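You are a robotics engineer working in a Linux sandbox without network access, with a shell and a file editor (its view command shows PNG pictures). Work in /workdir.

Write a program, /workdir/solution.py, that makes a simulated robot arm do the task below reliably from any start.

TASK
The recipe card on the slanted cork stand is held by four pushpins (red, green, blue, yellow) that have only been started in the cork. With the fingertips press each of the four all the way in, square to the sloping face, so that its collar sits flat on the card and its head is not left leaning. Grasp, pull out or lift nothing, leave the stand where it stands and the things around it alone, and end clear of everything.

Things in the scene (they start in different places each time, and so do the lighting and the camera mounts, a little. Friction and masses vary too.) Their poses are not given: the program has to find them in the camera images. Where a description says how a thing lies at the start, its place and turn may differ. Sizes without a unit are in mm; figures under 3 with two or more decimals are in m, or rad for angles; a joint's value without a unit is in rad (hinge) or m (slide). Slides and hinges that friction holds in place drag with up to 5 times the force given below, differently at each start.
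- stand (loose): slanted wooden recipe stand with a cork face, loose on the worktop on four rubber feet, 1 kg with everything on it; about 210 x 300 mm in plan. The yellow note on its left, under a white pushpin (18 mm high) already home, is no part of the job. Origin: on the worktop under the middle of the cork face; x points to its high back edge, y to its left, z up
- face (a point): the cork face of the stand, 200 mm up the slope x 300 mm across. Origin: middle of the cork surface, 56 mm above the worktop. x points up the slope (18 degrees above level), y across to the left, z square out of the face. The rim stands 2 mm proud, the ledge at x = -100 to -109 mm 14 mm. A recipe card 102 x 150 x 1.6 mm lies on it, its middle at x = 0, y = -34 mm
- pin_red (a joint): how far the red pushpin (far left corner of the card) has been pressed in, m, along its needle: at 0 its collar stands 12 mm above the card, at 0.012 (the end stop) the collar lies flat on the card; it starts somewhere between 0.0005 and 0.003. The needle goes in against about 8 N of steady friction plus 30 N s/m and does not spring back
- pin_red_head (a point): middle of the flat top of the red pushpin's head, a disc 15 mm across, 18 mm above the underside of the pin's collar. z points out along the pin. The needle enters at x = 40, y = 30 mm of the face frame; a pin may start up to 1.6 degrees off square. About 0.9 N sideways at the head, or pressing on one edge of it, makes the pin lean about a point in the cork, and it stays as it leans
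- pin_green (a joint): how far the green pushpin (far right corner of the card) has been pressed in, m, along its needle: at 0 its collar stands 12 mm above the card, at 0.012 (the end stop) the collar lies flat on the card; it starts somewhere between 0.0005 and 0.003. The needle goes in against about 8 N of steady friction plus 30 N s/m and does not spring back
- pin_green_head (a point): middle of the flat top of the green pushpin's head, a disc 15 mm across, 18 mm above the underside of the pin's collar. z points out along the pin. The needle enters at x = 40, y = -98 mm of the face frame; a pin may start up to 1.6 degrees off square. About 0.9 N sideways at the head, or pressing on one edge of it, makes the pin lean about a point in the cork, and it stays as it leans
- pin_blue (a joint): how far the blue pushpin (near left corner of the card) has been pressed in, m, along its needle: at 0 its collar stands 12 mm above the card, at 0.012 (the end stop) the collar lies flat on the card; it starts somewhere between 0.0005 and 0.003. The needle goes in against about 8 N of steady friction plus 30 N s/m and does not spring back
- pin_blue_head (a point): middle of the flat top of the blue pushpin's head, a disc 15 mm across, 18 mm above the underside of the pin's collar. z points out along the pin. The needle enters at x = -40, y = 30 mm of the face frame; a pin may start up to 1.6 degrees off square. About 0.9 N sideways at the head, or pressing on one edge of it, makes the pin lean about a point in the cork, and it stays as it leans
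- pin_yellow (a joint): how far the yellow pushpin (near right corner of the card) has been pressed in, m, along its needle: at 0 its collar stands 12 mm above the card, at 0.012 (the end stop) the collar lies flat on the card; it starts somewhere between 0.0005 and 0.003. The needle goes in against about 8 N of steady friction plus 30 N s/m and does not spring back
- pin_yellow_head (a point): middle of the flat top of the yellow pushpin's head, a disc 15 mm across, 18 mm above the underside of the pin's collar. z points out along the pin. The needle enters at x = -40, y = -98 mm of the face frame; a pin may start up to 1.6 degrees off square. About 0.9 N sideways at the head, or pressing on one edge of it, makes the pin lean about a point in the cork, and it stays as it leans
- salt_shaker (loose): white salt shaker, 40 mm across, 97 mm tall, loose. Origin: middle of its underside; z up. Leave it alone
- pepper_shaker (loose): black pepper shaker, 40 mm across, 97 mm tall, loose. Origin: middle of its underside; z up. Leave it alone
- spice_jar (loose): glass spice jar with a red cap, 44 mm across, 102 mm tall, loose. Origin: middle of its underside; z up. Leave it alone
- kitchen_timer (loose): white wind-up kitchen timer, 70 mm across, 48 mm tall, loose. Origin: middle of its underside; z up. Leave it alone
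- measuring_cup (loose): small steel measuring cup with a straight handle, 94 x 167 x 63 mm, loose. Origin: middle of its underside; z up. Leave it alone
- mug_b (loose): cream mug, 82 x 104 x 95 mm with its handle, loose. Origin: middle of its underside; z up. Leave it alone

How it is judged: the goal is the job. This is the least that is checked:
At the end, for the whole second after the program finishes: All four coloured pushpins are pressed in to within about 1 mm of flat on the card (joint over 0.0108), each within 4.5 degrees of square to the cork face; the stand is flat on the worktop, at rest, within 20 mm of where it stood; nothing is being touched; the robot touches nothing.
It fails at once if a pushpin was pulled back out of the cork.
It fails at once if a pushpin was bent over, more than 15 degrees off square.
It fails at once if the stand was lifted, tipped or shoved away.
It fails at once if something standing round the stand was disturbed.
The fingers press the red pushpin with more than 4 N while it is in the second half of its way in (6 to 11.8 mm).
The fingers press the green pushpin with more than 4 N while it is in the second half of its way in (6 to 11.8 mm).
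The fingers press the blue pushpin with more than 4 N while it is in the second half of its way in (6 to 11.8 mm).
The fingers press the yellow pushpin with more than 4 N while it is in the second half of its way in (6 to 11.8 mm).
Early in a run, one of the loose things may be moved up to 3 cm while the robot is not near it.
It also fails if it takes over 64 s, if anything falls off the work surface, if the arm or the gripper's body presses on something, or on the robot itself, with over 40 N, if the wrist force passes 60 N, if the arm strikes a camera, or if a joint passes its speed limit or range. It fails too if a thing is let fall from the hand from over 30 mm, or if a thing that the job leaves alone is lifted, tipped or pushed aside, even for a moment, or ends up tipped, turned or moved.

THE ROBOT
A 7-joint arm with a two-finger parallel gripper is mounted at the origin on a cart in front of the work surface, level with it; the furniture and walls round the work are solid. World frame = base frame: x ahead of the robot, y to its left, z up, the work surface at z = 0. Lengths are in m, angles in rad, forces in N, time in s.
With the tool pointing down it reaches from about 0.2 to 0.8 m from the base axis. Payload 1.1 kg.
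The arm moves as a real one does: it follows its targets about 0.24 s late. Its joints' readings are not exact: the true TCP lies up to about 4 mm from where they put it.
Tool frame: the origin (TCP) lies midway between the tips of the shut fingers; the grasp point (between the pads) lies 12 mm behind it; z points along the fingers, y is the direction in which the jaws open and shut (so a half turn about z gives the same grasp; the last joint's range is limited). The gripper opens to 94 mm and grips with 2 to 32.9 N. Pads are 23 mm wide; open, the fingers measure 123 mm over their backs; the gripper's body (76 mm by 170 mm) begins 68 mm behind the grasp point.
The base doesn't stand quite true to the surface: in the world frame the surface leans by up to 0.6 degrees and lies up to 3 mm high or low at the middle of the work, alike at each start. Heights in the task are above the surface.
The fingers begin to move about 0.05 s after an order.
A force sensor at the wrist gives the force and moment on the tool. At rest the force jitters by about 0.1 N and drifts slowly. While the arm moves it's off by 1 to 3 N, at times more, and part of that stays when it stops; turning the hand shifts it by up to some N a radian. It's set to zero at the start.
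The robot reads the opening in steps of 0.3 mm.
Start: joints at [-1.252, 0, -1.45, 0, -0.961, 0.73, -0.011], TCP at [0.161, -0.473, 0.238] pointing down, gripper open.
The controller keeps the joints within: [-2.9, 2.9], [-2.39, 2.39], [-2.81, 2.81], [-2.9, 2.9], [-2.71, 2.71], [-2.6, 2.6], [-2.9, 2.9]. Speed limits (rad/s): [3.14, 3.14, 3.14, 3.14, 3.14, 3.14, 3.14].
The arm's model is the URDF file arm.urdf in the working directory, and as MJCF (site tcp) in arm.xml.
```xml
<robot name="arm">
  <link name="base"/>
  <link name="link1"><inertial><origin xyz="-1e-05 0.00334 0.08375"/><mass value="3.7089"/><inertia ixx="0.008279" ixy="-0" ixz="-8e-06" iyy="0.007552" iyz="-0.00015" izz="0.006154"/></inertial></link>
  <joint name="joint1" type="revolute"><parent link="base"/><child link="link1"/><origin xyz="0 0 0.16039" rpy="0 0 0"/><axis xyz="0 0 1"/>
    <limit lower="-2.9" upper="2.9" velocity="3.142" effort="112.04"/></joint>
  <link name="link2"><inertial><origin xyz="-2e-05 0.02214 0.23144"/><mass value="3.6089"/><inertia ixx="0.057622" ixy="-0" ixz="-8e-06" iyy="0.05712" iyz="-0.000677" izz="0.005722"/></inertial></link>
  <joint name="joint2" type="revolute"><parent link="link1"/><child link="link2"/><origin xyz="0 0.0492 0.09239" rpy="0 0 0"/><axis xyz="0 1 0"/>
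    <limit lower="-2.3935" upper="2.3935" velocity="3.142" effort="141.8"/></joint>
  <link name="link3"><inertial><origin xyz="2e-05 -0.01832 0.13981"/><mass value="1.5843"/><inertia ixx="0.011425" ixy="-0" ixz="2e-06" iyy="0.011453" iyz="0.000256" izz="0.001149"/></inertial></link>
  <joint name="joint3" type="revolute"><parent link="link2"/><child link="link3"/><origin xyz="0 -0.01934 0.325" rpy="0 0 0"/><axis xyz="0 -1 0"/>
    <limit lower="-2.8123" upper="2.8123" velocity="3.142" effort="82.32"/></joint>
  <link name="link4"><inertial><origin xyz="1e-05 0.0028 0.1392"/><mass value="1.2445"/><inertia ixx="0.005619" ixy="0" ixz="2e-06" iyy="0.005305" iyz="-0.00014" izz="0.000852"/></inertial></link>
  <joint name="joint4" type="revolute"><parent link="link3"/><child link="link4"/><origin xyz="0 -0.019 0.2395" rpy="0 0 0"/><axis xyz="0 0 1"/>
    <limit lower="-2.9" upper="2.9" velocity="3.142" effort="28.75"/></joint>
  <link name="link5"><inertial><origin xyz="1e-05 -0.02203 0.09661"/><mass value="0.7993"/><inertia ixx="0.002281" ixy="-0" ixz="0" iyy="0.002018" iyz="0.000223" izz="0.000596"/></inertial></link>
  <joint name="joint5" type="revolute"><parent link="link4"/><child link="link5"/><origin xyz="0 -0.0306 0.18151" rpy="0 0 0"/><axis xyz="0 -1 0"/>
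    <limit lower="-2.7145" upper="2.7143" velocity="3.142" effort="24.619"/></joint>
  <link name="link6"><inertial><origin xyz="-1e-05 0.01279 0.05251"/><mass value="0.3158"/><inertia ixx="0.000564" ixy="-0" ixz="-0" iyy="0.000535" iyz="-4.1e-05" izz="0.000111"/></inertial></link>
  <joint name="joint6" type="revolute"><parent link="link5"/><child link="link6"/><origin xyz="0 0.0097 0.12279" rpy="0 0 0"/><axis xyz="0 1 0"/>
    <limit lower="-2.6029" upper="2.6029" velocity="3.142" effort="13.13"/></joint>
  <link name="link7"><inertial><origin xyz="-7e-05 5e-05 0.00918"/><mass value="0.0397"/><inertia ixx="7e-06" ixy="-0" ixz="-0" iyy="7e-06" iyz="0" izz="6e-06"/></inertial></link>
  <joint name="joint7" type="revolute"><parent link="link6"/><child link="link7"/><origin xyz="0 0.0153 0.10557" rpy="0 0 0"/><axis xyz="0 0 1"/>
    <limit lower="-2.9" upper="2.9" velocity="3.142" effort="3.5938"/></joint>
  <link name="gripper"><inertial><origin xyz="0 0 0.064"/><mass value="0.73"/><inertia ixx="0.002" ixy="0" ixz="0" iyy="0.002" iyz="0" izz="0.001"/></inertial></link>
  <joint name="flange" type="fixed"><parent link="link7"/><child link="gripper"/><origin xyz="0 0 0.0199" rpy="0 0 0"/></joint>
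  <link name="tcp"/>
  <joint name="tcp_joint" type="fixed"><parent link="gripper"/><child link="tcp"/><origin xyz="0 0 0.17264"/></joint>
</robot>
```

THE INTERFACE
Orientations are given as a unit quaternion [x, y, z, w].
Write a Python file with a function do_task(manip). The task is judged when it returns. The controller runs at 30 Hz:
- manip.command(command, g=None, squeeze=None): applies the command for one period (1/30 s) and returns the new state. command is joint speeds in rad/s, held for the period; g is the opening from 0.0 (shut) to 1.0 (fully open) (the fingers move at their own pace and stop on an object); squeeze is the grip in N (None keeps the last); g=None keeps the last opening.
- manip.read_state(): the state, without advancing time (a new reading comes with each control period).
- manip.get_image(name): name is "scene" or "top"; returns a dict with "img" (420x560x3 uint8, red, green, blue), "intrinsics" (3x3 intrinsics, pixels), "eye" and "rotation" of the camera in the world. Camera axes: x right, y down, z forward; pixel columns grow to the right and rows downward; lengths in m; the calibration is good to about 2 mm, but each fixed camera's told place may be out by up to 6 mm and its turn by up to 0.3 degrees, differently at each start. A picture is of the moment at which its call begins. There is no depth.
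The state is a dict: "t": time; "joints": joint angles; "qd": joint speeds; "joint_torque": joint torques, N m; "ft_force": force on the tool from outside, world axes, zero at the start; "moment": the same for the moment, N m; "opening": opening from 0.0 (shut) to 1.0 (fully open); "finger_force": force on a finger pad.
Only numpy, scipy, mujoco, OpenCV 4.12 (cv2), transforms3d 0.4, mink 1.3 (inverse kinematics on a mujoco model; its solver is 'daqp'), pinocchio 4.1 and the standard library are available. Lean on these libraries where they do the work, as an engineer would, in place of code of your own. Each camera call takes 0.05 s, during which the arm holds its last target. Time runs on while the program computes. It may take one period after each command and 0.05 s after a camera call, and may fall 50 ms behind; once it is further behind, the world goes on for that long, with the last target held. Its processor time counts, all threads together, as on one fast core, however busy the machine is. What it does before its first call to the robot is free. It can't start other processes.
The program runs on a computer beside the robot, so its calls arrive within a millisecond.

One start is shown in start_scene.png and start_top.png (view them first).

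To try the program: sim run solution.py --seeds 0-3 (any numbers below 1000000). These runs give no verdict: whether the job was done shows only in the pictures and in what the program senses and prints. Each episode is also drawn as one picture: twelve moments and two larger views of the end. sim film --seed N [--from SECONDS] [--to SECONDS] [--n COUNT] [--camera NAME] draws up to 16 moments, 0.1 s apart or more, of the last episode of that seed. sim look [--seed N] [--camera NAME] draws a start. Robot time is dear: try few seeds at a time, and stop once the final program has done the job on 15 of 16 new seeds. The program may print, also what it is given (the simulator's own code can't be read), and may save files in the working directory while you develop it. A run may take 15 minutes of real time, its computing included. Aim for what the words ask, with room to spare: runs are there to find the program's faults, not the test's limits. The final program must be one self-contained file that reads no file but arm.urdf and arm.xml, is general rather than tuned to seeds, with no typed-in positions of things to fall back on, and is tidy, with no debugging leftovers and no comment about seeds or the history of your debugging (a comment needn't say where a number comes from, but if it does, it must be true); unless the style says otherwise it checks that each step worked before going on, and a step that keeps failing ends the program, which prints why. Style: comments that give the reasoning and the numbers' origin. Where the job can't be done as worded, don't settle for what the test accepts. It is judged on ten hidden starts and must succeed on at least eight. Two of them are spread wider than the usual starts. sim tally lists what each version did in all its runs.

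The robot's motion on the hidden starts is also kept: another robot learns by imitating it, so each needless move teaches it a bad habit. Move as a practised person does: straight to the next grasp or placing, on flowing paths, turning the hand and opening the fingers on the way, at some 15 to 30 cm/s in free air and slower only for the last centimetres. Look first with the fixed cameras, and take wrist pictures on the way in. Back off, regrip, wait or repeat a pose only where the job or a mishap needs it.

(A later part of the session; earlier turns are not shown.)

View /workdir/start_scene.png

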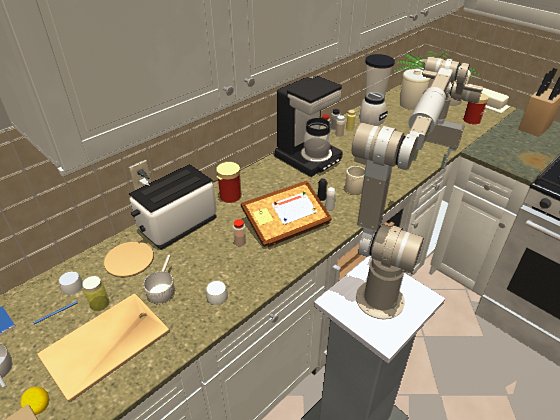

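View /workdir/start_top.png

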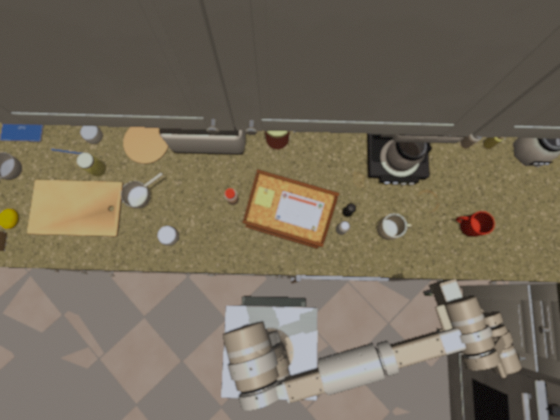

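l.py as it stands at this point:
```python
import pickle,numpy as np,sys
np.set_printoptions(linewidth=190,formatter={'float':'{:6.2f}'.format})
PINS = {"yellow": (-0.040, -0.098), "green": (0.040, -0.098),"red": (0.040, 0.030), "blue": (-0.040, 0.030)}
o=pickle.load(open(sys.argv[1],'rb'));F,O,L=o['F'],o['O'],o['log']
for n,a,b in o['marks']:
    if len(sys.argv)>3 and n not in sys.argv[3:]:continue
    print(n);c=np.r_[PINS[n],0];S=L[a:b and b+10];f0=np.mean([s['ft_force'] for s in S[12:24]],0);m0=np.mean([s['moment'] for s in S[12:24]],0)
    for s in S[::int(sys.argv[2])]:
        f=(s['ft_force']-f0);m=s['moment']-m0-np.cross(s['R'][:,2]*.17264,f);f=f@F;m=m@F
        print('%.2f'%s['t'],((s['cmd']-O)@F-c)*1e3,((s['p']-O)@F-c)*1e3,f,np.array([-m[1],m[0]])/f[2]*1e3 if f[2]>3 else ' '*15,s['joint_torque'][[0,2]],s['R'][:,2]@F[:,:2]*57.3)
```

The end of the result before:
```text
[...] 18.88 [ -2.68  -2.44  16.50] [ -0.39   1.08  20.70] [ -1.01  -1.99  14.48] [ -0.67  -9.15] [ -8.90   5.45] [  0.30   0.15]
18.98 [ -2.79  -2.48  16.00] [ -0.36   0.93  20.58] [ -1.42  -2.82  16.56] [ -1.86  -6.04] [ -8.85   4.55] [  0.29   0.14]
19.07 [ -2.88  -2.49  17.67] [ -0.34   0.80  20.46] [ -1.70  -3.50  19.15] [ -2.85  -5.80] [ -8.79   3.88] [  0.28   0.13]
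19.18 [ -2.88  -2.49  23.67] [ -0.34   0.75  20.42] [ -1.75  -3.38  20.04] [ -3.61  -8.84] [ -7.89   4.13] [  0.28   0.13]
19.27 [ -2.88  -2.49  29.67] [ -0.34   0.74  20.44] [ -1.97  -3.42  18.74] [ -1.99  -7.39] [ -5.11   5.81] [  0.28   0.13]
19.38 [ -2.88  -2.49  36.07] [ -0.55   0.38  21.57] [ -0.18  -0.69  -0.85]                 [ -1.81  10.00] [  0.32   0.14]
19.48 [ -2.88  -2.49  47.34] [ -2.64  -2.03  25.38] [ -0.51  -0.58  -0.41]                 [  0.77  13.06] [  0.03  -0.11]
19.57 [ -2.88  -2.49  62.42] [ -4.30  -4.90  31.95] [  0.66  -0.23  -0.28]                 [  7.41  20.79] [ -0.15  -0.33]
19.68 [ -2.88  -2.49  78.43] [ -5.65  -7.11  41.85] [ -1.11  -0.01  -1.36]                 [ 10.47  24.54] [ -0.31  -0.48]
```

```bash
cd /workdir; python3 l.py d/r_420150.pkl 4 | awk 'NF<2 || gsub(/\[/,"[")==6'
```

View /workdir/pics/film_9_1.png

```text
yellow
5.47 [ -0.85   1.11  28.33] [ -0.03  -1.07  31.81] [ -1.14   0.05   7.65] [ -2.16  -8.67] [  3.76   8.50] [  0.11  -0.09]
5.61 [ -0.92   1.16  27.00] [  0.51  -1.36  31.39] [ -1.61   0.47  12.23] [ -4.21  -7.27] [  5.38   7.61] [  0.18  -0.12]
5.74 [ -1.14   1.30  25.67] [  0.74  -1.59  30.46] [ -1.84   0.96  12.33] [ -2.74  -6.54] [  6.30   6.64] [  0.20  -0.14]
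5.88 [ -1.43   1.52  24.33] [  0.92  -1.80  29.47] [ -2.03   0.98  12.36] [ -1.58   0.98] [  7.22   5.42] [  0.22  -0.16]
6.01 [ -1.77   1.81  23.00] [  0.93  -2.01  28.23] [ -1.50   1.73  12.60] [  0.14   0.40] [  8.26   6.02] [  0.26  -0.18]
6.14 [ -2.10   2.16  21.67] [  0.88  -2.12  26.97] [ -0.85   1.78  12.32] [ -4.39  -1.16] [  9.58   5.70] [  0.31  -0.20]
6.28 [ -2.41   2.52  20.33] [  0.85  -2.02  25.72] [ -1.10   0.99  12.56] [ -0.46  -1.07] [  8.88   5.61] [  0.35  -0.20]
6.41 [ -2.71   2.81  19.67] [  0.83  -1.75  24.43] [ -1.11  -0.15  12.46] [ -2.55  -5.64] [  9.46   5.56] [  0.39  -0.21]
6.54 [ -3.01   3.02  19.00] [  0.80  -1.55  23.45] [ -0.92  -0.62  12.03] [ -2.58  -6.22] [  9.59   5.45] [  0.43  -0.23]
6.67 [ -3.29   3.18  18.33] [  0.77  -1.41  22.71] [ -0.78  -1.19  12.06] [ -2.20  -2.83] [  9.77   5.27] [  0.47  -0.24]
6.81 [ -3.57   3.30  17.67] [  0.75  -1.32  22.07] [ -0.47  -1.09  11.68] [ -3.42  -8.05] [  9.78   5.18] [  0.51  -0.25]
6.94 [ -3.84   3.39  17.00] [  0.72  -1.27  21.44] [ -0.10  -1.10  12.00] [ -5.89  -9.27] [  9.80   5.04] [  0.54  -0.27]
7.08 [ -4.09   3.47  16.33] [  0.69  -1.25  20.84] [  0.28  -1.39  12.23] [ -7.50  -4.51] [  9.79   4.90] [  0.58  -0.28]
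7.21 [ -4.34   3.54  15.67] [  0.68  -1.25  20.41] [ -0.53  -1.54  15.25] [ -3.87  -2.59] [  9.94   4.05] [  0.59  -0.29]
7.34 [ -4.53   3.60  17.17] [  0.72  -1.26  20.32] [ -1.34  -1.32  18.32] [ -4.14  -3.50] [ 10.16   2.94] [  0.60  -0.29]
7.47 [ -4.53   3.60  25.17] [  0.72  -1.26  20.30] [ -1.44  -1.40  19.12] [ -5.40  -2.61] [  9.08   3.14] [  0.60  -0.29]
green
10.04 [ -3.61   0.90  24.33] [  0.67  -0.39  29.00] [ -0.28  -0.96   9.71] [ -9.04  -5.84] [  9.03   6.46] [  0.33  -0.13]
10.18 [ -3.64   0.92  23.00] [  0.73  -0.49  28.68] [ -1.03  -1.06  12.23] [-10.71  -8.44] [  9.44   5.83] [  0.39  -0.15]
10.31 [ -3.67   0.98  21.67] [  0.75  -0.60  28.00] [ -0.93  -1.52  12.10] [-13.95  -0.59] [  9.93   5.89] [  0.44  -0.17]
10.44 [ -3.69   1.08  20.33] [  0.69  -0.76  26.62] [ -0.86  -1.01  12.74] [-11.55  -4.39] [ 10.50   5.82] [  0.45  -0.18]
10.57 [ -3.70   1.24  19.00] [  0.64  -0.91  25.30] [ -0.87  -0.50  12.04] [-10.02  -8.02] [ 11.22   5.76] [  0.46  -0.19]
10.71 [ -3.70   1.44  17.67] [  0.64  -0.89  23.97] [ -1.17  -2.30  12.50] [-11.67  -5.17] [ 10.16   5.79] [  0.46  -0.20]
10.84 [ -3.70   1.61  16.50] [  0.60  -0.83  22.59] [ -1.20  -1.98  12.48] [-10.21 -12.51] [ 10.56   5.82] [  0.45  -0.22]
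10.97 [ -3.68   1.76  15.83] [  0.57  -0.76  21.31] [ -0.88  -2.64  12.34] [-15.95  -6.77] [ 10.71   5.86] [  0.45  -0.24]
11.11 [ -3.66   1.88  15.17] [  0.55  -0.70  20.34] [ -1.20  -2.63  12.11] [-11.58 -10.15] [ 10.80   5.85] [  0.45  -0.25]
11.24 [ -3.62   1.99  14.50] [  0.56  -0.68  19.67] [ -1.71  -2.75  15.34] [-10.86  -9.58] [ 11.02   5.68] [  0.44  -0.26]
11.38 [ -3.61   2.05  18.17] [  0.60  -0.69  19.53] [ -2.29  -3.00  19.49] [-11.58  -5.98] [ 11.27   5.55] [  0.43  -0.27]
11.51 [ -3.61   2.05  26.17] [  0.61  -0.70  19.53] [ -2.41  -2.92  19.39] [ -9.58  -4.51] [ 10.42   6.49] [  0.43  -0.27]
red
13.94 [ -1.01   0.06  28.33] [  0.36  -0.11  32.16] [ -1.41  -0.57   8.21] [  1.17 -14.52] [  8.38   8.37] [  0.11  -0.03]
14.07 [ -1.15   0.16  27.00] [  1.16  -0.37  31.74] [ -1.47  -1.09  11.85] [ -3.93  -9.59] [  8.43   7.66] [  0.23  -0.07]
14.21 [ -1.48   0.30  25.67] [  1.49  -0.34  30.80] [ -1.60  -1.17  12.27] [ -5.14  -6.95] [  8.71   6.61] [  0.27  -0.06]
14.34 [ -1.93   0.43  24.33] [  1.84  -0.31  29.85] [ -2.00  -1.00  12.30] [ -1.66  -9.18] [  9.12   5.19] [  0.31  -0.06]
14.47 [ -2.47   0.55  23.00] [  1.88  -0.29  28.59] [ -1.69  -0.37  11.87] [  2.61 -16.39] [  9.60   5.92] [  0.37  -0.06]
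14.61 [ -2.98   0.66  21.67] [  1.76  -0.27  27.30] [ -0.88  -0.77  11.92] [ -4.76 -10.27] [ 10.04   5.64] [  0.42  -0.05]
14.74 [ -3.46   0.76  20.33] [  1.64  -0.25  26.06] [ -0.71  -1.14  12.24] [ -0.87  -4.85] [ 10.47   5.52] [  0.47  -0.05]
14.88 [ -3.89   0.86  19.67] [  1.53  -0.23  24.84] [ -0.21  -1.11  12.13] [ -3.39  -5.02] [ 10.91   5.33] [  0.52  -0.05]
15.01 [ -4.29   0.95  19.00] [  1.42  -0.22  23.90] [ -0.19  -1.32  12.13] [  0.01  -2.81] [ 11.32   5.18] [  0.57  -0.05]
15.14 [ -4.62   1.04  18.33] [  1.02  -0.17  23.11] [ -0.27  -2.00  12.17] [  1.96  -2.92] [  9.28   5.21] [  0.57  -0.08]
15.28 [ -4.82   1.11  17.67] [  0.69  -0.11  22.40] [ -0.28  -1.99  11.59] [  3.86 -13.29] [  9.73   5.24] [  0.58  -0.11]
15.41 [ -4.93   1.16  17.00] [  0.49  -0.09  21.74] [  0.11  -2.56  11.80] [ -0.09  -6.40] [  9.80   5.19] [  0.59  -0.11]
15.54 [ -4.97   1.20  16.33] [  0.36  -0.06  21.07] [ -0.12  -2.53  11.74] [  3.74  -8.46] [  9.86   5.16] [  0.59  -0.12]
15.68 [ -4.99   1.24  15.67] [  0.36  -0.07  20.79] [ -0.94  -2.64  16.46] [  1.88  -7.24] [  9.88   4.63] [  0.59  -0.12]
15.81 [ -5.00   1.25  21.50] [  0.39  -0.17  20.68] [ -1.30  -2.80  19.00] [ -0.21  -8.11] [ 10.08   4.51] [  0.59  -0.14]
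15.94 [ -5.00   1.25  29.50] [  0.38  -0.17  20.68] [ -1.32  -2.95  19.00] [ -0.17  -6.77] [ 10.30   5.77] [  0.59  -0.14]
blue
18.01 [ -1.57   0.30  28.33] [ -0.25   0.08  31.96] [ -1.05  -0.56  10.16] [ -4.16 -11.99] [ 10.38   8.31] [  0.11   0.00]
18.14 [ -1.64   0.31  27.00] [  0.33   0.10  31.35] [ -1.11  -1.49  12.39] [ -7.08  -7.98] [ 10.27   7.51] [  0.19   0.00]
18.27 [ -1.90   0.31  25.67] [  0.69   0.12  30.32] [ -0.98  -1.97  12.53] [ -9.52  -6.35] [ 10.24   6.61] [  0.23   0.00]
18.41 [ -2.27   0.29  24.33] [  1.09   0.15  29.34] [ -1.18  -2.71  12.56] [ -8.50  -1.79] [ 10.17   5.30] [  0.27   0.01]
18.54 [ -2.77   0.28  23.00] [  1.21   0.16  28.11] [ -1.28  -2.61  13.11] [ -0.85  -7.84] [ 10.17   5.83] [  0.32   0.01]
18.68 [ -3.26   0.26  21.67] [  1.10   0.17  26.79] [ -0.55  -3.44  12.48] [ -5.96  -2.82] [ 10.08   5.57] [  0.37   0.01]
18.81 [ -3.71   0.23  20.67] [  1.00   0.19  25.54] [ -0.21  -3.44  12.32] [ -5.36  -7.67] [  9.96   5.43] [  0.42   0.01]
18.94 [ -4.13   0.20  20.00] [  0.90   0.19  24.43] [  0.03  -3.99  12.45] [ -3.07  -4.04] [  9.88   5.26] [  0.46   0.01]
19.07 [ -4.52   0.16  19.33] [  0.82   0.21  23.62] [  0.16  -4.26  12.23] [ -0.28  -2.39] [  9.79   5.08] [  0.51   0.02]
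19.21 [ -4.89   0.13  18.67] [  0.74   0.22  22.95] [  0.46  -4.19  12.39] [ -1.05  -5.11] [  9.64   4.92] [  0.56   0.02]
19.34 [ -5.19   0.09  18.00] [  0.43   0.21  22.28] [  0.59  -4.15  12.10] [ -2.20  -8.37] [  9.48   4.97] [  0.57   0.02]
19.48 [ -5.40   0.05  17.33] [  0.15   0.21  21.67] [  0.51  -4.45  14.52] [ -3.38  -6.82] [  9.33   4.56] [  0.57   0.02]
19.61 [ -5.55   0.01  16.67] [  0.19   0.20  21.53] [ -0.35  -4.69  18.13] [ -3.49  -6.29] [  9.17   3.48] [  0.58   0.02]
19.74 [ -5.55   0.01  24.67] [  0.21   0.20  21.47] [ -0.75  -4.80  19.94] [ -3.03  -5.84] [  9.13   3.36] [  0.58   0.02]
19.88 [ -5.55   0.01  32.67] [  0.21   0.23  21.80] [  0.02  -3.96   8.61] [ -7.87  -2.98] [  9.38   5.38] [  0.61   0.02]
```

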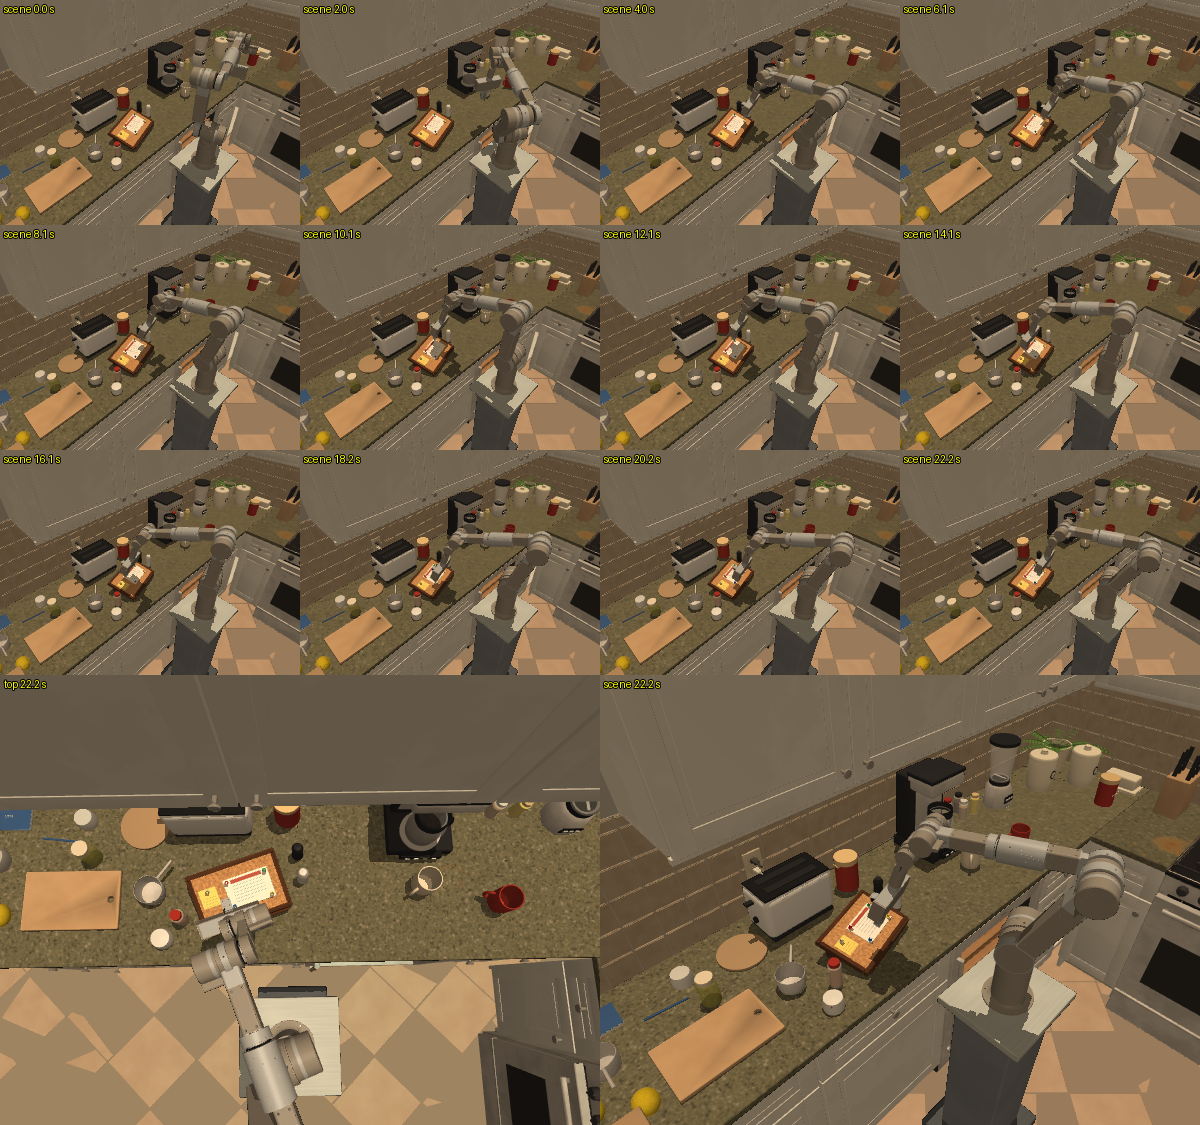

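```bash
cd /workdir; cat > x1.py <<'E'

def press(arm,face,name):
    pin=np.r_[PINS[name],0];sg=1 if name in('yellow','red') else -1
    def hold(n):
        for _ in range(n):arm.step(arm.target,face.tool)
    for ax in(0,1):
        d=np.eye(3)[ax]*sg;s=pin+d*.025
        arm.sweep(face.world([s+[0,0,.042]]),face.tool,.08);hold(8)
        arm.sweep(face.world([s+[0,0,.026]]),face.tool,.05);hold(12)
        f=[];p=[]
        for i in range(130):
            arm.step(arm.target-face.R@d*.004*DT,face.tool);f.append(arm.state['ft_force']@face.R@d);p.append((face.local(arm.tcp)-pin)*1e3)
            if i>20 and np.mean(f[-4:])-np.median(f)>.6:break
        print(name,d,i,p[-3].round(1),np.round(f[-7:]-np.median(f),1))
        arm.sweep(face.world([s+[0,0,.026],s+[0,0,.045]]),face.tool,.06);hold(8)
E
cat > x2.py <<'E'

_p=press
def press(arm,face,name):
    order=face.local(arm.target);F=[]
    for i in range(200):
        order[2]-=DT*(.01 if order[2]>.021 else .004);arm.step(face.world(order),face.tool);F.append(arm.state['ft_force']@face.R)
        if i>30 and F[-1][2]-F[20][2]>13.5 and face.local(arm.tcp)[2]<.023:break
    order[2]+=.0007
    ax=int(name in('yellow','green'))
    for v,n in((-1,55),(1,105),(-1,65)):
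        for i in range(n):
            order[ax]+=v*.002*DT;order[2]+=DT*.00015*((arm.state['ft_force']@face.R)[2]-F[20][2]-14);arm.step(face.world(order),face.tool)
    for i in range(12):arm.step(arm.target + face.R[:, 2] * LIFT_SPEED * DT, face.tool)
E
cat part1.py part2.py x1.py wrap.py > dev.py; sim run dev.py --seeds 0-1
cat part1.py part2.py x2.py wrap.py > dev.py; sim run dev.py --seeds 0;  python3 l.py d/r_436343.pkl 8 | awk 'NF<2 || gsub(/\[/,"[")==6'
```

```text
seed 0: ran (37.74 s, 0.11 s of it while the program computed)
  peaks (forces smoothed over 0.04 s; joint_speed as a share of its limit): {'wrist_N': 1.86, 'joint_speed': 0.29}
  printed:
    DBG moved [0.0014 0.0012] scores [6.2 4.8 6.2 5.4] shift [2.  0.9] top [ 1.03 -1.88] [-1.4  0.6] z [ 0.4927 -0.02    0.0535] yaw [-18.86 -19.11]
    yellow [1. 0. 0.] 65 [18.9 -0.6 26.7] [0.2 0.3 0.4 0.6 0.5 0.8 0.8]
    yellow [0. 1. 0.] 43 [ 0.6 20.4 25.7] [-0.   0.1  0.4  0.3  0.6  0.9  1. ]
    green [-1. -0. -0.] 58 [-17.8   0.1  26.6] [0.  0.3 0.4 0.5 0.6 0.8 1.2]
    green [-0. -1. -0.] 27 [  1.  -23.8  26.6] [-0.1  0.3 -0.4 -0.1  1.2  1.1  1.5]
    red [1. 0. 0.] 55 [19.6  0.8 26.7] [-0.  -0.1 -0.2  0.1  0.7  1.   1. ]
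    red [0. 1. 0.] 51 [ 1.3 19.9 26.6] [0.5 0.4 0.4 0.5 0.8 0.7 0.5]
    blue [-1. -0. -0.] 64 [-16.9   0.2  26.6] [-0.2  0.   0.2  0.5  0.5  0.9  1. ]
    blue [-0. -1. -0.] 28 [  0.6 -23.7  25.8] [-0.1 -0.2  0.1  0.2  0.6  0.9  1. ]
    d/r_436343.pkl
seed 1: ran (37.84 s, 0.11 s of it while the program computed)
  peaks (forces smoothed over 0.04 s; joint_speed as a share of its limit): {'wrist_N': 2.12, 'joint_speed': 0.27}
  printed:
    DBG moved [0.     0.0017] scores [8.7 4.8 6.9 5. ] shift [-1.1  0. ] top [-1.5   0.78] [-1.   0.7] z [0.492  0.155  0.0538] yaw [18.91 18.71]
    yellow [1. 0. 0.] 79 [16.6 -0.3 26.7] [0.2 0.3 0.4 0.5 0.5 0.7 1. ]
    yellow [0. 1. 0.] 42 [-0.2 20.6 25.7] [-0.3 -0.1 -0.   0.7  0.7  0.9  1. ]
    green [-1. -0. -0.] 47 [-19.    0.2  26.6] [0.4 0.2 0.2 0.4 0.8 1.  1.2]
    green [-0. -1. -0.] 21 [  1.1 -23.7  26.5] [ 0.  -0.  -0.   1.6  1.8  1.9  1.7]
    red [1. 0. 0.] 67 [18.3 -0.4 26.7] [-0.1 -0.   0.1  0.2  0.6  0.8  0.9]
    red [0. 1. 0.] 45 [ 0.8 20.1 26.3] [ 0.2 -0.1  0.   0.6  0.7  0.8  1. ]
    blue [-1. -0. -0.] 49 [-18.7  -0.1  26.6] [0.4 0.3 0.5 0.3 0.7 0.7 1. ]
    blue [-0. -1. -0.] 26 [  1.  -23.8  26.6] [-0.   0.5  0.1  0.4  0.6  0.3  1.2]
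    d/r_420150.pkl
seed 0 drawn, picture: /workdir/pics/film_11_0.png
seed 1 drawn, picture: /workdir/pics/film_11_1.png
2 run
seed 0: ran (52.74 s, 0.11 s of it while the program computed)
  peaks (forces smoothed over 0.04 s; joint_speed as a share of its limit): {'wrist_N': 26.77, 'joint_speed': 0.29}
  printed:
    DBG moved [0.0014 0.0012] scores [6.2 4.8 6.2 5.4] shift [2.  0.9] top [ 1.03 -1.88] [-1.4  0.6] z [ 0.4927 -0.02    0.0535] yaw [-18.86 -19.11]
    d/r_436343.pkl
seed 0 drawn, picture: /workdir/pics/film_12_0.png
1 run
yellow
5.08 [ -0.00  -0.00  25.67] [  1.68  -0.18  29.85] [ -1.43  -1.76  11.67] [ -3.28  -5.55] [ -8.36   7.56] [  0.16  -0.01]
5.34 [ -0.00  -0.00  23.00] [  2.39  -0.11  27.76] [ -1.71  -1.67  12.22] [ -4.79  -7.26] [ -8.31   5.83] [  0.21  -0.01]
5.61 [ -0.00  -0.00  20.53] [  2.63  -0.05  25.14] [ -1.44  -1.34  12.37] [ -5.84  -9.42] [ -8.35   6.18] [  0.24   0.00]
5.88 [ -0.00  -0.00  19.47] [  2.48  -0.01  22.95] [ -1.23  -1.40  12.17] [ -9.38  -6.00] [ -8.41   6.22] [  0.22   0.01]
6.14 [  0.00  -0.00  18.40] [  2.40  -0.00  21.68] [ -1.71  -1.22  12.00] [ -3.84  -8.69] [ -8.42   6.25] [  0.21   0.01]
6.41 [ -0.00  -0.00  17.33] [  2.32  -0.00  20.57] [ -1.54  -1.22  11.91] [ -6.82  -9.18] [ -8.39   6.29] [  0.20   0.01]
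6.67 [  0.00  -0.27  17.55] [  2.31  -0.13  19.98] [ -2.10  -2.15  17.60] [ -6.62  -8.63] [ -8.16   5.99] [  0.18  -0.00]
6.94 [ -0.00  -0.80  17.68] [  2.32  -0.54  19.94] [ -2.36  -1.47  16.23] [ -6.18  -8.64] [ -8.36   5.97] [  0.18  -0.02]
7.21 [  0.00  -1.33  17.75] [  2.32  -1.14  19.89] [ -2.59  -0.66  14.18] [ -5.33  -6.81] [ -8.67   5.87] [  0.17  -0.04]
7.47 [ -0.00  -1.87  17.72] [  2.34  -1.76  19.84] [ -2.47   0.14  11.84] [ -8.33  -3.72] [ -9.05   5.67] [  0.17  -0.07]
7.74 [  0.00  -2.40  17.62] [  2.22  -2.61  19.57] [ -1.49  -0.69  11.57] [ -7.96  -9.45] [ -8.53   6.36] [  0.18  -0.10]
8.01 [  0.00  -2.93  17.53] [  2.23  -3.31  19.47] [ -1.45  -0.22  11.53] [ -8.82  -2.08] [ -8.90   6.35] [  0.18  -0.13]
8.28 [ -0.00  -3.47  17.45] [  2.24  -3.99  19.38] [ -1.43   0.39  11.62] [ -9.89  -3.19] [ -9.10   6.32] [  0.18  -0.15]
8.54 [ -0.00  -3.33  17.37] [  2.24  -4.60  19.31] [ -1.48   0.49  11.80] [ -9.75  -0.86] [ -9.02   6.32] [  0.18  -0.18]
8.81 [  0.00  -2.80  17.30] [  2.25  -4.62  19.31] [ -1.55   0.39  11.95] [ -8.56   0.18] [ -7.22   6.36] [  0.18  -0.18]
9.07 [ -0.00  -2.27  17.23] [  2.25  -4.62  19.31] [ -1.55   0.44  11.94] [ -9.00   0.22] [ -4.52   6.54] [  0.18  -0.18]
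9.34 [ -0.00  -1.73  17.15] [  2.25  -4.62  19.31] [ -1.51   0.42  11.96] [ -9.56  -0.36] [ -1.78   6.61] [  0.18  -0.18]
9.61 [ -0.00  -1.20  17.08] [  2.25  -4.62  19.31] [ -1.37   0.22  12.03] [-11.60   0.31] [  0.96   6.76] [  0.18  -0.18]
9.88 [ -0.00  -0.67  17.02] [  2.29  -4.62  19.30] [ -2.23  -0.01  12.27] [ -8.61   1.09] [  3.72   6.91] [  0.19  -0.18]
10.14 [  0.00  -0.13  16.97] [  2.26  -4.63  19.21] [ -1.94  -0.11  15.29] [ -7.65  -1.22] [  6.45   7.06] [  0.17  -0.18]
10.41 [ -0.00   0.40  17.10] [  2.28  -4.63  19.14] [ -2.40  -0.65  17.56] [ -7.28   0.71] [  9.27   7.25] [  0.17  -0.18]
10.68 [ -0.00   0.93  17.25] [  2.26  -4.34  19.15] [ -1.80  -3.30  17.95] [-10.05  -1.81] [  9.77   7.53] [  0.17  -0.18]
10.94 [  0.00   1.47  17.43] [  2.24  -3.67  19.19] [ -1.75  -3.95  18.77] [ -8.99  -3.86] [ 10.08   7.80] [  0.18  -0.15]
11.21 [  0.00   2.00  17.62] [  2.24  -3.49  19.22] [ -2.14  -3.88  18.51] [ -6.64  -5.76] [ 10.14   8.07] [  0.19  -0.20]
11.47 [  0.00   2.53  17.82] [  2.24  -3.14  19.25] [ -2.11  -4.51  18.65] [ -6.43  -5.33] [ 10.36   8.39] [  0.19  -0.22]
11.74 [  0.00   3.07  18.03] [  2.24  -2.82  19.29] [ -1.86  -5.11  19.30] [ -8.43  -5.42] [ 10.59   8.69] [  0.20  -0.24]
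12.01 [ -0.00   3.07  18.26] [  2.22  -2.52  19.31] [ -1.96  -5.50  19.52] [ -7.97  -7.02] [ 10.65   9.01] [  0.21  -0.26]
12.28 [ -0.00   2.53  18.50] [  2.22  -2.49  19.32] [ -1.93  -5.48  19.66] [ -8.50  -7.42] [  9.13   9.02] [  0.21  -0.27]
12.54 [ -0.00   2.00  18.74] [  2.22  -2.49  19.32] [ -1.99  -5.43  19.68] [ -7.84  -7.93] [  6.53   8.97] [  0.21  -0.27]
12.81 [ -0.00   1.47  18.98] [  2.22  -2.49  19.31] [ -1.98  -5.05  19.74] [ -8.08 -10.34] [  3.82   8.92] [  0.21  -0.27]
13.07 [ -0.00   0.93  19.22] [  2.22  -2.49  19.32] [ -1.88  -5.18  19.62] [ -9.52  -8.48] [  1.08   8.86] [  0.21  -0.27]
13.34 [  0.00   0.40  19.46] [  2.22  -2.49  19.31] [ -2.04  -5.20  19.81] [ -8.32  -7.71] [ -1.62   8.81] [  0.21  -0.27]
13.61 [  0.00  -0.13  19.70] [  2.21  -2.48  19.31] [ -2.17  -5.08  19.84] [ -7.55  -7.84] [ -4.33   8.73] [  0.21  -0.27]
13.88 [ -0.00  -0.67  19.95] [  2.21  -2.48  19.31] [ -2.26  -5.06  19.88] [ -7.18  -7.35] [ -7.03   8.70] [  0.21  -0.26]
14.14 [ -0.00  -1.00  26.10] [  2.21  -2.48  19.31] [ -2.27  -4.88  19.73] [ -7.24  -7.83] [ -9.47   9.10] [  0.21  -0.26]
green
16.94 [  0.00  -0.00  23.00] [  3.71   0.14  28.67] [ -1.48  -1.51  11.78] [ -2.69  -6.40] [ -8.32   6.46] [  0.36   0.03]
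17.21 [ -0.00  -0.00  20.53] [  4.32   0.17  26.51] [ -1.69  -1.35  12.03] [ -4.13  -8.86] [ -8.33   5.18] [  0.41   0.04]
17.48 [  0.00  -0.00  19.47] [  4.36   0.19  24.23] [ -1.21  -1.34  11.75] [ -4.42 -10.39] [ -8.30   6.00] [  0.43   0.04]
17.74 [  0.00  -0.00  18.40] [  4.32   0.19  22.98] [ -1.75  -1.79  11.96] [  1.84  -4.07] [ -8.29   6.01] [  0.43   0.04]
18.01 [ -0.00  -0.00  17.33] [  4.28   0.19  21.88] [ -1.61  -1.45  12.06] [  0.31  -9.13] [ -8.26   6.08] [  0.42   0.04]
18.27 [  0.00  -0.00  16.27] [  4.24   0.18  20.79] [ -1.44  -1.59  12.04] [ -2.97  -8.05] [ -8.25   6.02] [  0.41   0.04]
18.54 [ -0.00  -0.00  15.20] [  4.20   0.18  19.70] [ -1.31  -1.70  12.42] [ -4.19  -7.15] [ -8.22   6.07] [  0.41   0.04]
18.81 [  0.00  -0.20  15.25] [  4.20   0.09  18.98] [ -1.88  -2.09  16.58] [ -5.39 -10.01] [ -7.93   5.87] [  0.40   0.04]
19.07 [  0.00  -0.73  15.34] [  4.21  -0.23  18.95] [ -2.00  -1.90  15.50] [ -5.24  -4.34] [ -8.28   5.83] [  0.39   0.03]
19.34 [  0.00  -1.27  15.39] [  4.21  -0.69  18.92] [ -2.31  -0.51  14.41] [ -5.41  -3.13] [ -8.85   5.73] [  0.39   0.01]
19.61 [ -0.00  -1.80  15.39] [  4.21  -1.10  18.89] [ -2.30   0.73  13.73] [ -7.11  -3.84] [ -9.43   5.54] [  0.39   0.01]
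19.88 [ -0.00  -2.33  15.40] [  4.22  -1.24  18.87] [ -2.42   0.86  14.19] [ -5.94   1.14] [ -9.59   5.39] [  0.38   0.06]
20.14 [ -0.00  -2.87  15.40] [  4.22  -1.49  18.85] [ -2.27   1.50  14.15] [ -7.87   2.14] [ -9.89   5.24] [  0.37   0.08]
20.41 [  0.00  -3.40  15.41] [  4.23  -1.76  18.83] [ -2.42   2.27  14.03] [ -6.54   1.14] [-10.18   5.13] [  0.37   0.11]
20.68 [ -0.00  -3.40  15.40] [  4.25  -2.05  18.81] [ -2.09   2.64  13.56] [ -9.69   3.09] [-10.29   4.98] [  0.37   0.13]
20.94 [ -0.00  -2.87  15.38] [  4.25  -2.07  18.81] [ -2.08   2.57  13.69] [ -9.50   4.19] [ -9.05   5.04] [  0.37   0.13]
21.21 [  0.00  -2.33  15.37] [  4.25  -2.07  18.81] [ -2.19   2.61  13.63] [ -7.53   3.77] [ -6.89   5.18] [  0.37   0.13]
21.48 [ -0.00  -1.80  15.36] [  4.25  -2.07  18.81] [ -2.20   2.61  13.77] [ -7.57   3.23] [ -4.73   5.34] [  0.37   0.13]
21.74 [  0.00  -1.27  15.34] [  4.25  -2.07  18.81] [ -2.21   2.49  13.63] [ -8.02   3.35] [ -2.52   5.49] [  0.37   0.13]
22.01 [ -0.00  -0.73  15.33] [  4.25  -2.07  18.81] [ -2.17   2.55  13.76] [ -8.09   1.32] [ -0.30   5.65] [  0.37   0.13]
22.27 [  0.00  -0.20  15.31] [  4.25  -2.08  18.81] [ -2.25   2.31  13.72] [ -6.57   2.32] [  1.90   5.80] [  0.37   0.13]
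22.54 [  0.00   0.33  15.30] [  4.25  -2.08  18.81] [ -2.11   2.24  13.65] [ -8.71   1.77] [  4.12   5.95] [  0.37   0.13]
22.81 [  0.00   0.87  15.29] [  4.26  -2.09  18.81] [ -2.24   2.13  13.71] [ -6.32   1.83] [  6.32   6.10] [  0.37   0.13]
23.07 [  0.00   1.40  15.28] [  4.26  -2.09  18.81] [ -2.02   1.93  13.87] [ -8.58   2.82] [  8.50   6.29] [  0.37   0.13]
23.34 [ -0.00   1.93  15.27] [  4.24  -1.79  18.82] [ -1.79  -0.31  13.80] [ -8.96  -3.31] [  8.63   6.42] [  0.37   0.14]
23.61 [  0.00   2.47  15.28] [  4.23  -1.25  18.86] [ -1.62  -1.69  14.64] [ -8.22  -6.60] [  9.40   6.60] [  0.37   0.15]
23.88 [  0.00   3.00  15.30] [  4.23  -1.14  18.88] [ -1.60  -2.03  14.82] [ -8.00  -4.77] [  9.52   6.79] [  0.38   0.10]
24.14 [  0.00   3.13  15.32] [  4.23  -0.90  18.90] [ -1.63  -2.60  14.60] [ -6.75  -6.75] [  9.72   6.98] [  0.38   0.07]
24.41 [  0.00   2.60  15.34] [  4.23  -0.88  18.90] [ -1.63  -2.57  14.63] [ -6.44  -8.30] [  8.74   6.93] [  0.38   0.07]
24.68 [  0.00   2.07  15.36] [  4.23  -0.87  18.90] [ -1.41  -2.62  14.57] [ -9.07  -7.03] [  6.61   6.74] [  0.39   0.07]
24.94 [  0.00   1.53  15.39] [  4.23  -0.87  18.90] [ -1.63  -2.54  14.42] [ -6.34  -8.68] [  4.44   6.58] [  0.38   0.07]
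25.21 [  0.00   1.00  15.41] [  4.23  -0.87  18.90] [ -1.55  -2.55  14.70] [ -8.10  -6.88] [  2.28   6.43] [  0.38   0.07]
25.48 [  0.00   0.47  15.43] [  4.22  -0.86  18.90] [ -1.64  -2.36  14.48] [ -7.45  -7.94] [  0.03   6.27] [  0.38   0.07]
25.74 [  0.00  -0.07  15.45] [  4.22  -0.86  18.90] [ -1.63  -2.31  14.79] [ -8.13  -7.08] [ -2.19   6.10] [  0.38   0.07]
26.01 [ -0.00  -0.60  15.48] [  4.22  -0.86  18.90] [ -1.73  -2.42  14.80] [ -7.23  -4.77] [ -4.35   5.97] [  0.38   0.07]
26.27 [ -0.00  -1.00  19.51] [  4.21  -0.86  18.90] [ -1.84  -2.39  14.79] [ -6.66  -4.09] [ -6.53   5.91] [  0.38   0.07]
red
29.44 [  0.00   0.00  23.00] [  2.91   2.15  28.97] [ -0.98  -1.65  12.22] [ -7.94 -11.47] [ -4.92   6.46] [  0.32   0.13]
29.71 [  0.00   0.00  20.53] [  3.07   2.21  26.70] [ -1.25  -2.64  11.60] [ -7.49 -14.07] [ -6.13   5.27] [  0.32   0.08]
29.98 [  0.00   0.00  19.47] [  2.96   2.24  24.43] [ -0.64  -2.82  11.92] [ -4.57 -22.07] [ -6.99   6.22] [  0.34   0.06]
30.24 [  0.00   0.00  18.40] [  2.91   2.35  23.20] [ -0.37  -3.49  11.83] [ -7.78 -15.37] [ -7.53   6.21] [  0.34   0.05]
30.51 [  0.00   0.00  17.33] [  2.87   2.47  22.13] [ -0.31  -3.62  11.94] [ -7.42 -15.49] [ -8.02   6.17] [  0.34   0.05]
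30.77 [  0.00   0.00  16.27] [  2.83   2.59  21.08] [ -0.42  -3.54  12.29] [ -5.15 -18.11] [ -8.47   6.20] [  0.34   0.05]
31.04 [  0.00   0.00  15.20] [  2.78   2.70  20.03] [ -0.20  -4.03  12.15] [ -7.33 -14.59] [ -9.02   6.19] [  0.34   0.05]
31.31 [ -0.40   0.00  15.70] [  2.81   2.70  19.75] [ -0.59  -4.21  16.41] [ -8.28 -13.90] [ -8.88   5.61] [  0.34   0.04]
31.57 [ -0.93   0.00  15.81] [  2.81   2.71  19.75] [ -0.68  -4.47  16.45] [ -6.90 -11.39] [ -8.09   4.25] [  0.34   0.04]
31.84 [ -1.47   0.00  15.98] [  2.78   2.70  19.61] [ -0.20  -4.86  20.26] [ -5.19 -12.85] [ -7.26   3.43] [  0.36   0.05]
32.11 [ -2.00   0.00  16.30] [  2.79   2.64  19.51] [ -0.24  -3.93  23.07] [ -6.09 -11.75] [ -6.34   2.31] [  0.38   0.04]
32.38 [ -2.53   0.00  16.72] [  2.77   2.64  19.42] [  0.14  -4.21  25.68] [ -5.12 -11.06] [ -5.40   1.21] [  0.39   0.05]
32.64 [ -3.07   0.00  17.19] [  2.68   2.62  19.48] [  1.09  -3.96  23.65] [ -5.44  -9.70] [ -4.35   1.46] [  0.44   0.08]
32.91 [ -3.60   0.00  17.55] [  2.28   2.48  19.52] [  1.16  -3.30  21.42] [ -3.64 -10.25] [ -3.39   1.90] [  0.46   0.09]
33.17 [ -3.20   0.00  17.84] [  1.95   2.34  19.53] [  1.38  -3.04  19.97] [ -3.15 -11.26] [ -3.03   2.45] [  0.47   0.09]
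33.44 [ -2.67   0.00  18.09] [  1.94   2.34  19.53] [  1.37  -3.00  20.04] [ -3.07 -11.49] [ -3.60   3.84] [  0.47   0.09]
33.71 [ -2.13   0.00  18.34] [  1.95   2.34  19.53] [  1.35  -3.11  20.01] [ -2.95 -10.18] [ -4.28   5.55] [  0.47   0.09]
33.98 [ -1.60   0.00  18.59] [  1.94   2.35  19.53] [  1.34  -3.16  19.92] [ -2.96 -10.25] [ -4.92   7.37] [  0.47   0.09]
34.24 [ -1.07   0.00  18.84] [  1.95   2.35  19.54] [  1.40  -3.05  20.03] [ -3.50 -10.86] [ -5.64   9.13] [  0.47   0.09]
34.51 [ -0.53   0.00  19.09] [  1.95   2.35  19.53] [  1.36  -3.18  19.97] [ -3.01  -9.76] [ -6.29  10.89] [  0.47   0.09]
34.77 [  0.00   0.00  19.35] [  1.94   2.35  19.53] [  1.48  -2.96  20.03] [ -4.23 -11.76] [ -6.97  12.67] [  0.47   0.09]
35.04 [  0.53   0.00  19.59] [  1.68   2.20  19.52] [  1.59  -3.04  19.20] [ -2.25 -12.69] [ -7.64  14.45] [  0.42   0.07]
35.31 [  1.07   0.00  19.76] [  1.61   2.15  19.61] [  1.04  -2.87  15.73] [ -0.51 -10.93] [ -8.34  15.60] [  0.39   0.05]
35.58 [  1.60   0.00  19.78] [  1.62   2.14  19.71] [  1.11  -2.52  12.36] [ -4.03 -10.56] [ -9.08  16.86] [  0.37   0.04]
35.84 [  2.13   0.00  19.67] [  1.63   2.14  19.80] [  0.76  -2.06   9.54] [ -2.60 -12.07] [ -9.87  18.09] [  0.35   0.04]
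36.11 [  2.67   0.00  19.52] [  1.69   2.14  19.73] [ -0.22  -2.20  11.70] [ -3.84 -11.72] [ -9.66  17.91] [  0.29   0.01]
36.38 [  3.20   0.00  19.46] [  1.94   1.35  19.51] [ -1.09  -2.05  12.50] [ -7.53 -10.49] [ -8.65  18.17] [  0.23  -0.05]
36.64 [  2.93   0.00  19.42] [  2.20   1.19  19.46] [ -1.38  -2.13  12.82] [ -7.70 -10.96] [ -8.63  18.05] [  0.20  -0.08]
36.91 [  2.40   0.00  19.39] [  2.19   1.19  19.46] [ -1.41  -2.05  12.90] [ -7.58 -12.02] [ -8.02  16.85] [  0.20  -0.08]
37.17 [  1.87   0.00  19.36] [  2.19   1.19  19.45] [ -1.46  -2.11  12.95] [ -7.39 -11.22] [ -7.30  15.21] [  0.20  -0.08]
37.44 [  1.33   0.00  19.33] [  2.20   1.19  19.46] [ -1.49  -2.10  13.02] [ -6.83 -10.89] [ -6.50  13.52] [  0.20  -0.08]
37.71 [  0.80   0.00  19.30] [  2.19   1.19  19.45] [ -1.47  -2.07  12.97] [ -7.11 -12.51] [ -5.73  11.83] [  0.20  -0.08]
37.98 [  0.27   0.00  19.27] [  2.19   1.19  19.46] [ -1.41  -2.19  13.04] [ -7.69 -10.34] [ -4.95  10.15] [  0.20  -0.08]
38.24 [ -0.27   0.00  19.25] [  2.20   1.19  19.46] [ -1.38  -2.19  13.03] [ -7.80 -10.78] [ -4.19   8.46] [  0.20  -0.08]
38.51 [ -0.80   0.00  19.22] [  2.20   1.19  19.46] [ -1.39  -2.19  12.96] [ -7.15 -11.08] [ -3.40   6.78] [  0.20  -0.08]
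38.77 [ -1.00  -0.00  29.21] [  2.26   1.20  19.65] [ -0.67  -1.42   6.47] [-24.58 -20.16] [ -1.33   7.36] [  0.23  -0.06]
blue
41.24 [ -0.00   0.00  25.67] [  0.72   1.63  30.03] [ -0.96  -1.81  12.23] [ -7.10 -10.16] [ -7.50   7.87] [  0.12   0.06]
41.51 [  0.00   0.00  23.00] [  0.89   1.74  27.91] [ -1.54  -3.04  12.07] [ -2.49 -13.96] [ -9.27   6.36] [  0.12   0.01]
41.77 [ -0.00   0.00  20.53] [  1.26   2.19  25.53] [ -1.87  -2.29  12.46] [ -0.73  -9.02] [ -8.62   6.49] [  0.16   0.05]
42.04 [  0.00   0.00  19.47] [  1.18   2.14  23.21] [ -1.36  -2.01  11.98] [ -9.54  -9.07] [ -8.90   6.42] [  0.16   0.06]
42.31 [ -0.00   0.00  18.40] [  1.08   2.13  21.94] [ -1.32  -2.26  12.00] [ -8.36  -8.28] [ -8.82   6.39] [  0.14   0.06]
42.58 [ -0.00   0.00  17.33] [  1.00   2.12  20.84] [ -1.65  -2.60  13.35] [ -3.91  -7.45] [ -8.74   6.41] [  0.13   0.06]
42.84 [ -0.53   0.00  18.12] [  1.03   2.11  20.73] [ -1.80  -2.57  16.67] [ -6.44  -9.92] [ -8.23   5.63] [  0.12   0.06]
43.11 [ -1.07   0.00  18.24] [  1.03   2.11  20.73] [ -1.92  -2.51  16.64] [ -4.46 -10.95] [ -7.03   4.28] [  0.12   0.06]
43.38 [ -1.60   0.00  18.42] [  1.01   1.84  20.55] [ -1.78  -2.79  20.43] [ -4.91  -9.83] [ -5.83   3.86] [  0.15   0.03]
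43.64 [ -2.13   0.00  18.73] [  0.97   1.46  20.41] [ -1.17  -3.36  22.75] [ -4.88  -9.51] [ -4.56   2.85] [  0.16  -0.02]
43.91 [ -2.67   0.00  19.13] [  0.92   1.15  20.28] [ -0.72  -3.81  24.60] [ -3.53  -9.37] [ -3.15   1.98] [  0.16  -0.06]
44.17 [ -3.20   0.00  19.53] [  0.74   0.96  20.30] [ -0.32  -3.15  21.97] [ -4.21 -11.62] [ -1.73   2.65] [  0.20  -0.05]
44.44 [ -3.60   0.00  19.81] [  0.27   0.71  20.28] [ -0.55  -3.11  19.75] [ -0.09 -12.73] [ -0.35   3.23] [  0.21  -0.05]
44.71 [ -3.07   0.00  20.02] [  0.08   0.63  20.28] [ -0.19  -3.42  18.61] [ -1.22  -8.89] [ -0.40   3.89] [  0.22  -0.04]
44.98 [ -2.53   0.00  20.22] [  0.08   0.63  20.28] [ -0.11  -3.34  18.59] [ -2.00  -9.86] [ -1.30   5.35] [  0.22  -0.04]
45.24 [ -2.00   0.00  20.41] [  0.09   0.63  20.29] [ -0.15  -3.47  18.64] [ -1.75  -8.64] [ -2.31   6.98] [  0.22  -0.04]
45.51 [ -1.47   0.00  20.60] [  0.09   0.63  20.29] [ -0.24  -3.41  18.57] [ -0.75  -9.49] [ -3.33   8.66] [  0.22  -0.04]
45.77 [ -0.93   0.00  20.80] [  0.08   0.63  20.28] [ -0.10  -3.46  18.51] [ -1.90  -8.84] [ -4.37  10.28] [  0.22  -0.04]
46.04 [ -0.40   0.00  20.99] [  0.08   0.63  20.28] [ -0.15  -3.38  18.44] [ -2.01  -9.11] [ -5.39  11.94] [  0.22  -0.04]
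46.31 [  0.13   0.00  21.18] [  0.08   0.62  20.28] [ -0.24  -3.39  18.47] [ -1.50  -9.29] [ -6.41  13.57] [  0.22  -0.04]
46.58 [  0.67   0.00  21.37] [  0.07   0.62  20.28] [ -0.27  -3.33  18.64] [ -1.77  -9.78] [ -7.42  15.26] [  0.21  -0.04]
46.84 [  1.20   0.00  21.56] [  0.00   0.56  20.34] [ -0.41  -3.07  15.65] [ -2.79 -12.01] [ -8.42  16.10] [  0.19  -0.06]
47.11 [  1.73   0.00  21.58] [  0.01   0.55  20.42] [ -0.58  -2.87  12.49] [ -2.43  -8.58] [ -9.46  17.69] [  0.17  -0.07]
47.38 [  2.27   0.00  21.48] [  0.02   0.55  20.49] [ -0.79  -2.28   9.79] [ -4.05 -12.36] [-10.60  18.90] [  0.16  -0.08]
47.64 [  2.80   0.00  21.40] [  0.13  -0.09  20.25] [ -2.49  -1.93  12.94] [ -8.88  -8.48] [ -9.10  18.52] [  0.07  -0.15]
47.91 [  3.33   0.00  21.39] [  0.36  -0.33  20.18] [ -3.00  -1.73  13.79] [-10.46  -9.39] [ -9.29  18.59] [  0.02  -0.19]
48.17 [  2.80   0.00  21.40] [  0.56  -0.40  20.17] [ -3.10  -1.84  14.05] [-10.32  -7.14] [ -9.12  18.33] [  0.01  -0.20]
48.44 [  2.27   0.00  21.42] [  0.56  -0.40  20.17] [ -3.17  -1.85  14.12] [-10.25  -6.77] [ -8.09  17.01] [  0.01  -0.20]
48.71 [  1.73   0.00  21.43] [  0.56  -0.40  20.17] [ -3.14  -1.97  14.14] [ -9.78  -5.84] [ -6.98  15.50] [  0.01  -0.20]
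48.98 [  1.20   0.00  21.44] [  0.56  -0.40  20.17] [ -3.16  -1.88  14.10] [ -9.94  -6.44] [ -5.84  13.95] [  0.01  -0.20]
49.24 [  0.67   0.00  21.46] [  0.56  -0.40  20.17] [ -3.01  -1.85  14.12] [-12.05  -6.63] [ -4.73  12.41] [  0.01  -0.20]
49.51 [  0.13   0.00  21.47] [  0.56  -0.40  20.17] [ -3.06  -1.93  14.05] [-10.59  -6.16] [ -3.57  10.85] [  0.01  -0.20]
49.77 [ -0.40   0.00  21.48] [  0.56  -0.40  20.17] [ -3.04  -1.82  13.95] [-10.39  -7.39] [ -2.39   9.27] [  0.01  -0.20]
50.04 [ -0.93   0.00  21.49] [  0.57  -0.40  20.18] [ -2.96  -1.90  14.01] [-10.95  -7.09] [ -1.28   7.77] [  0.02  -0.20]
```

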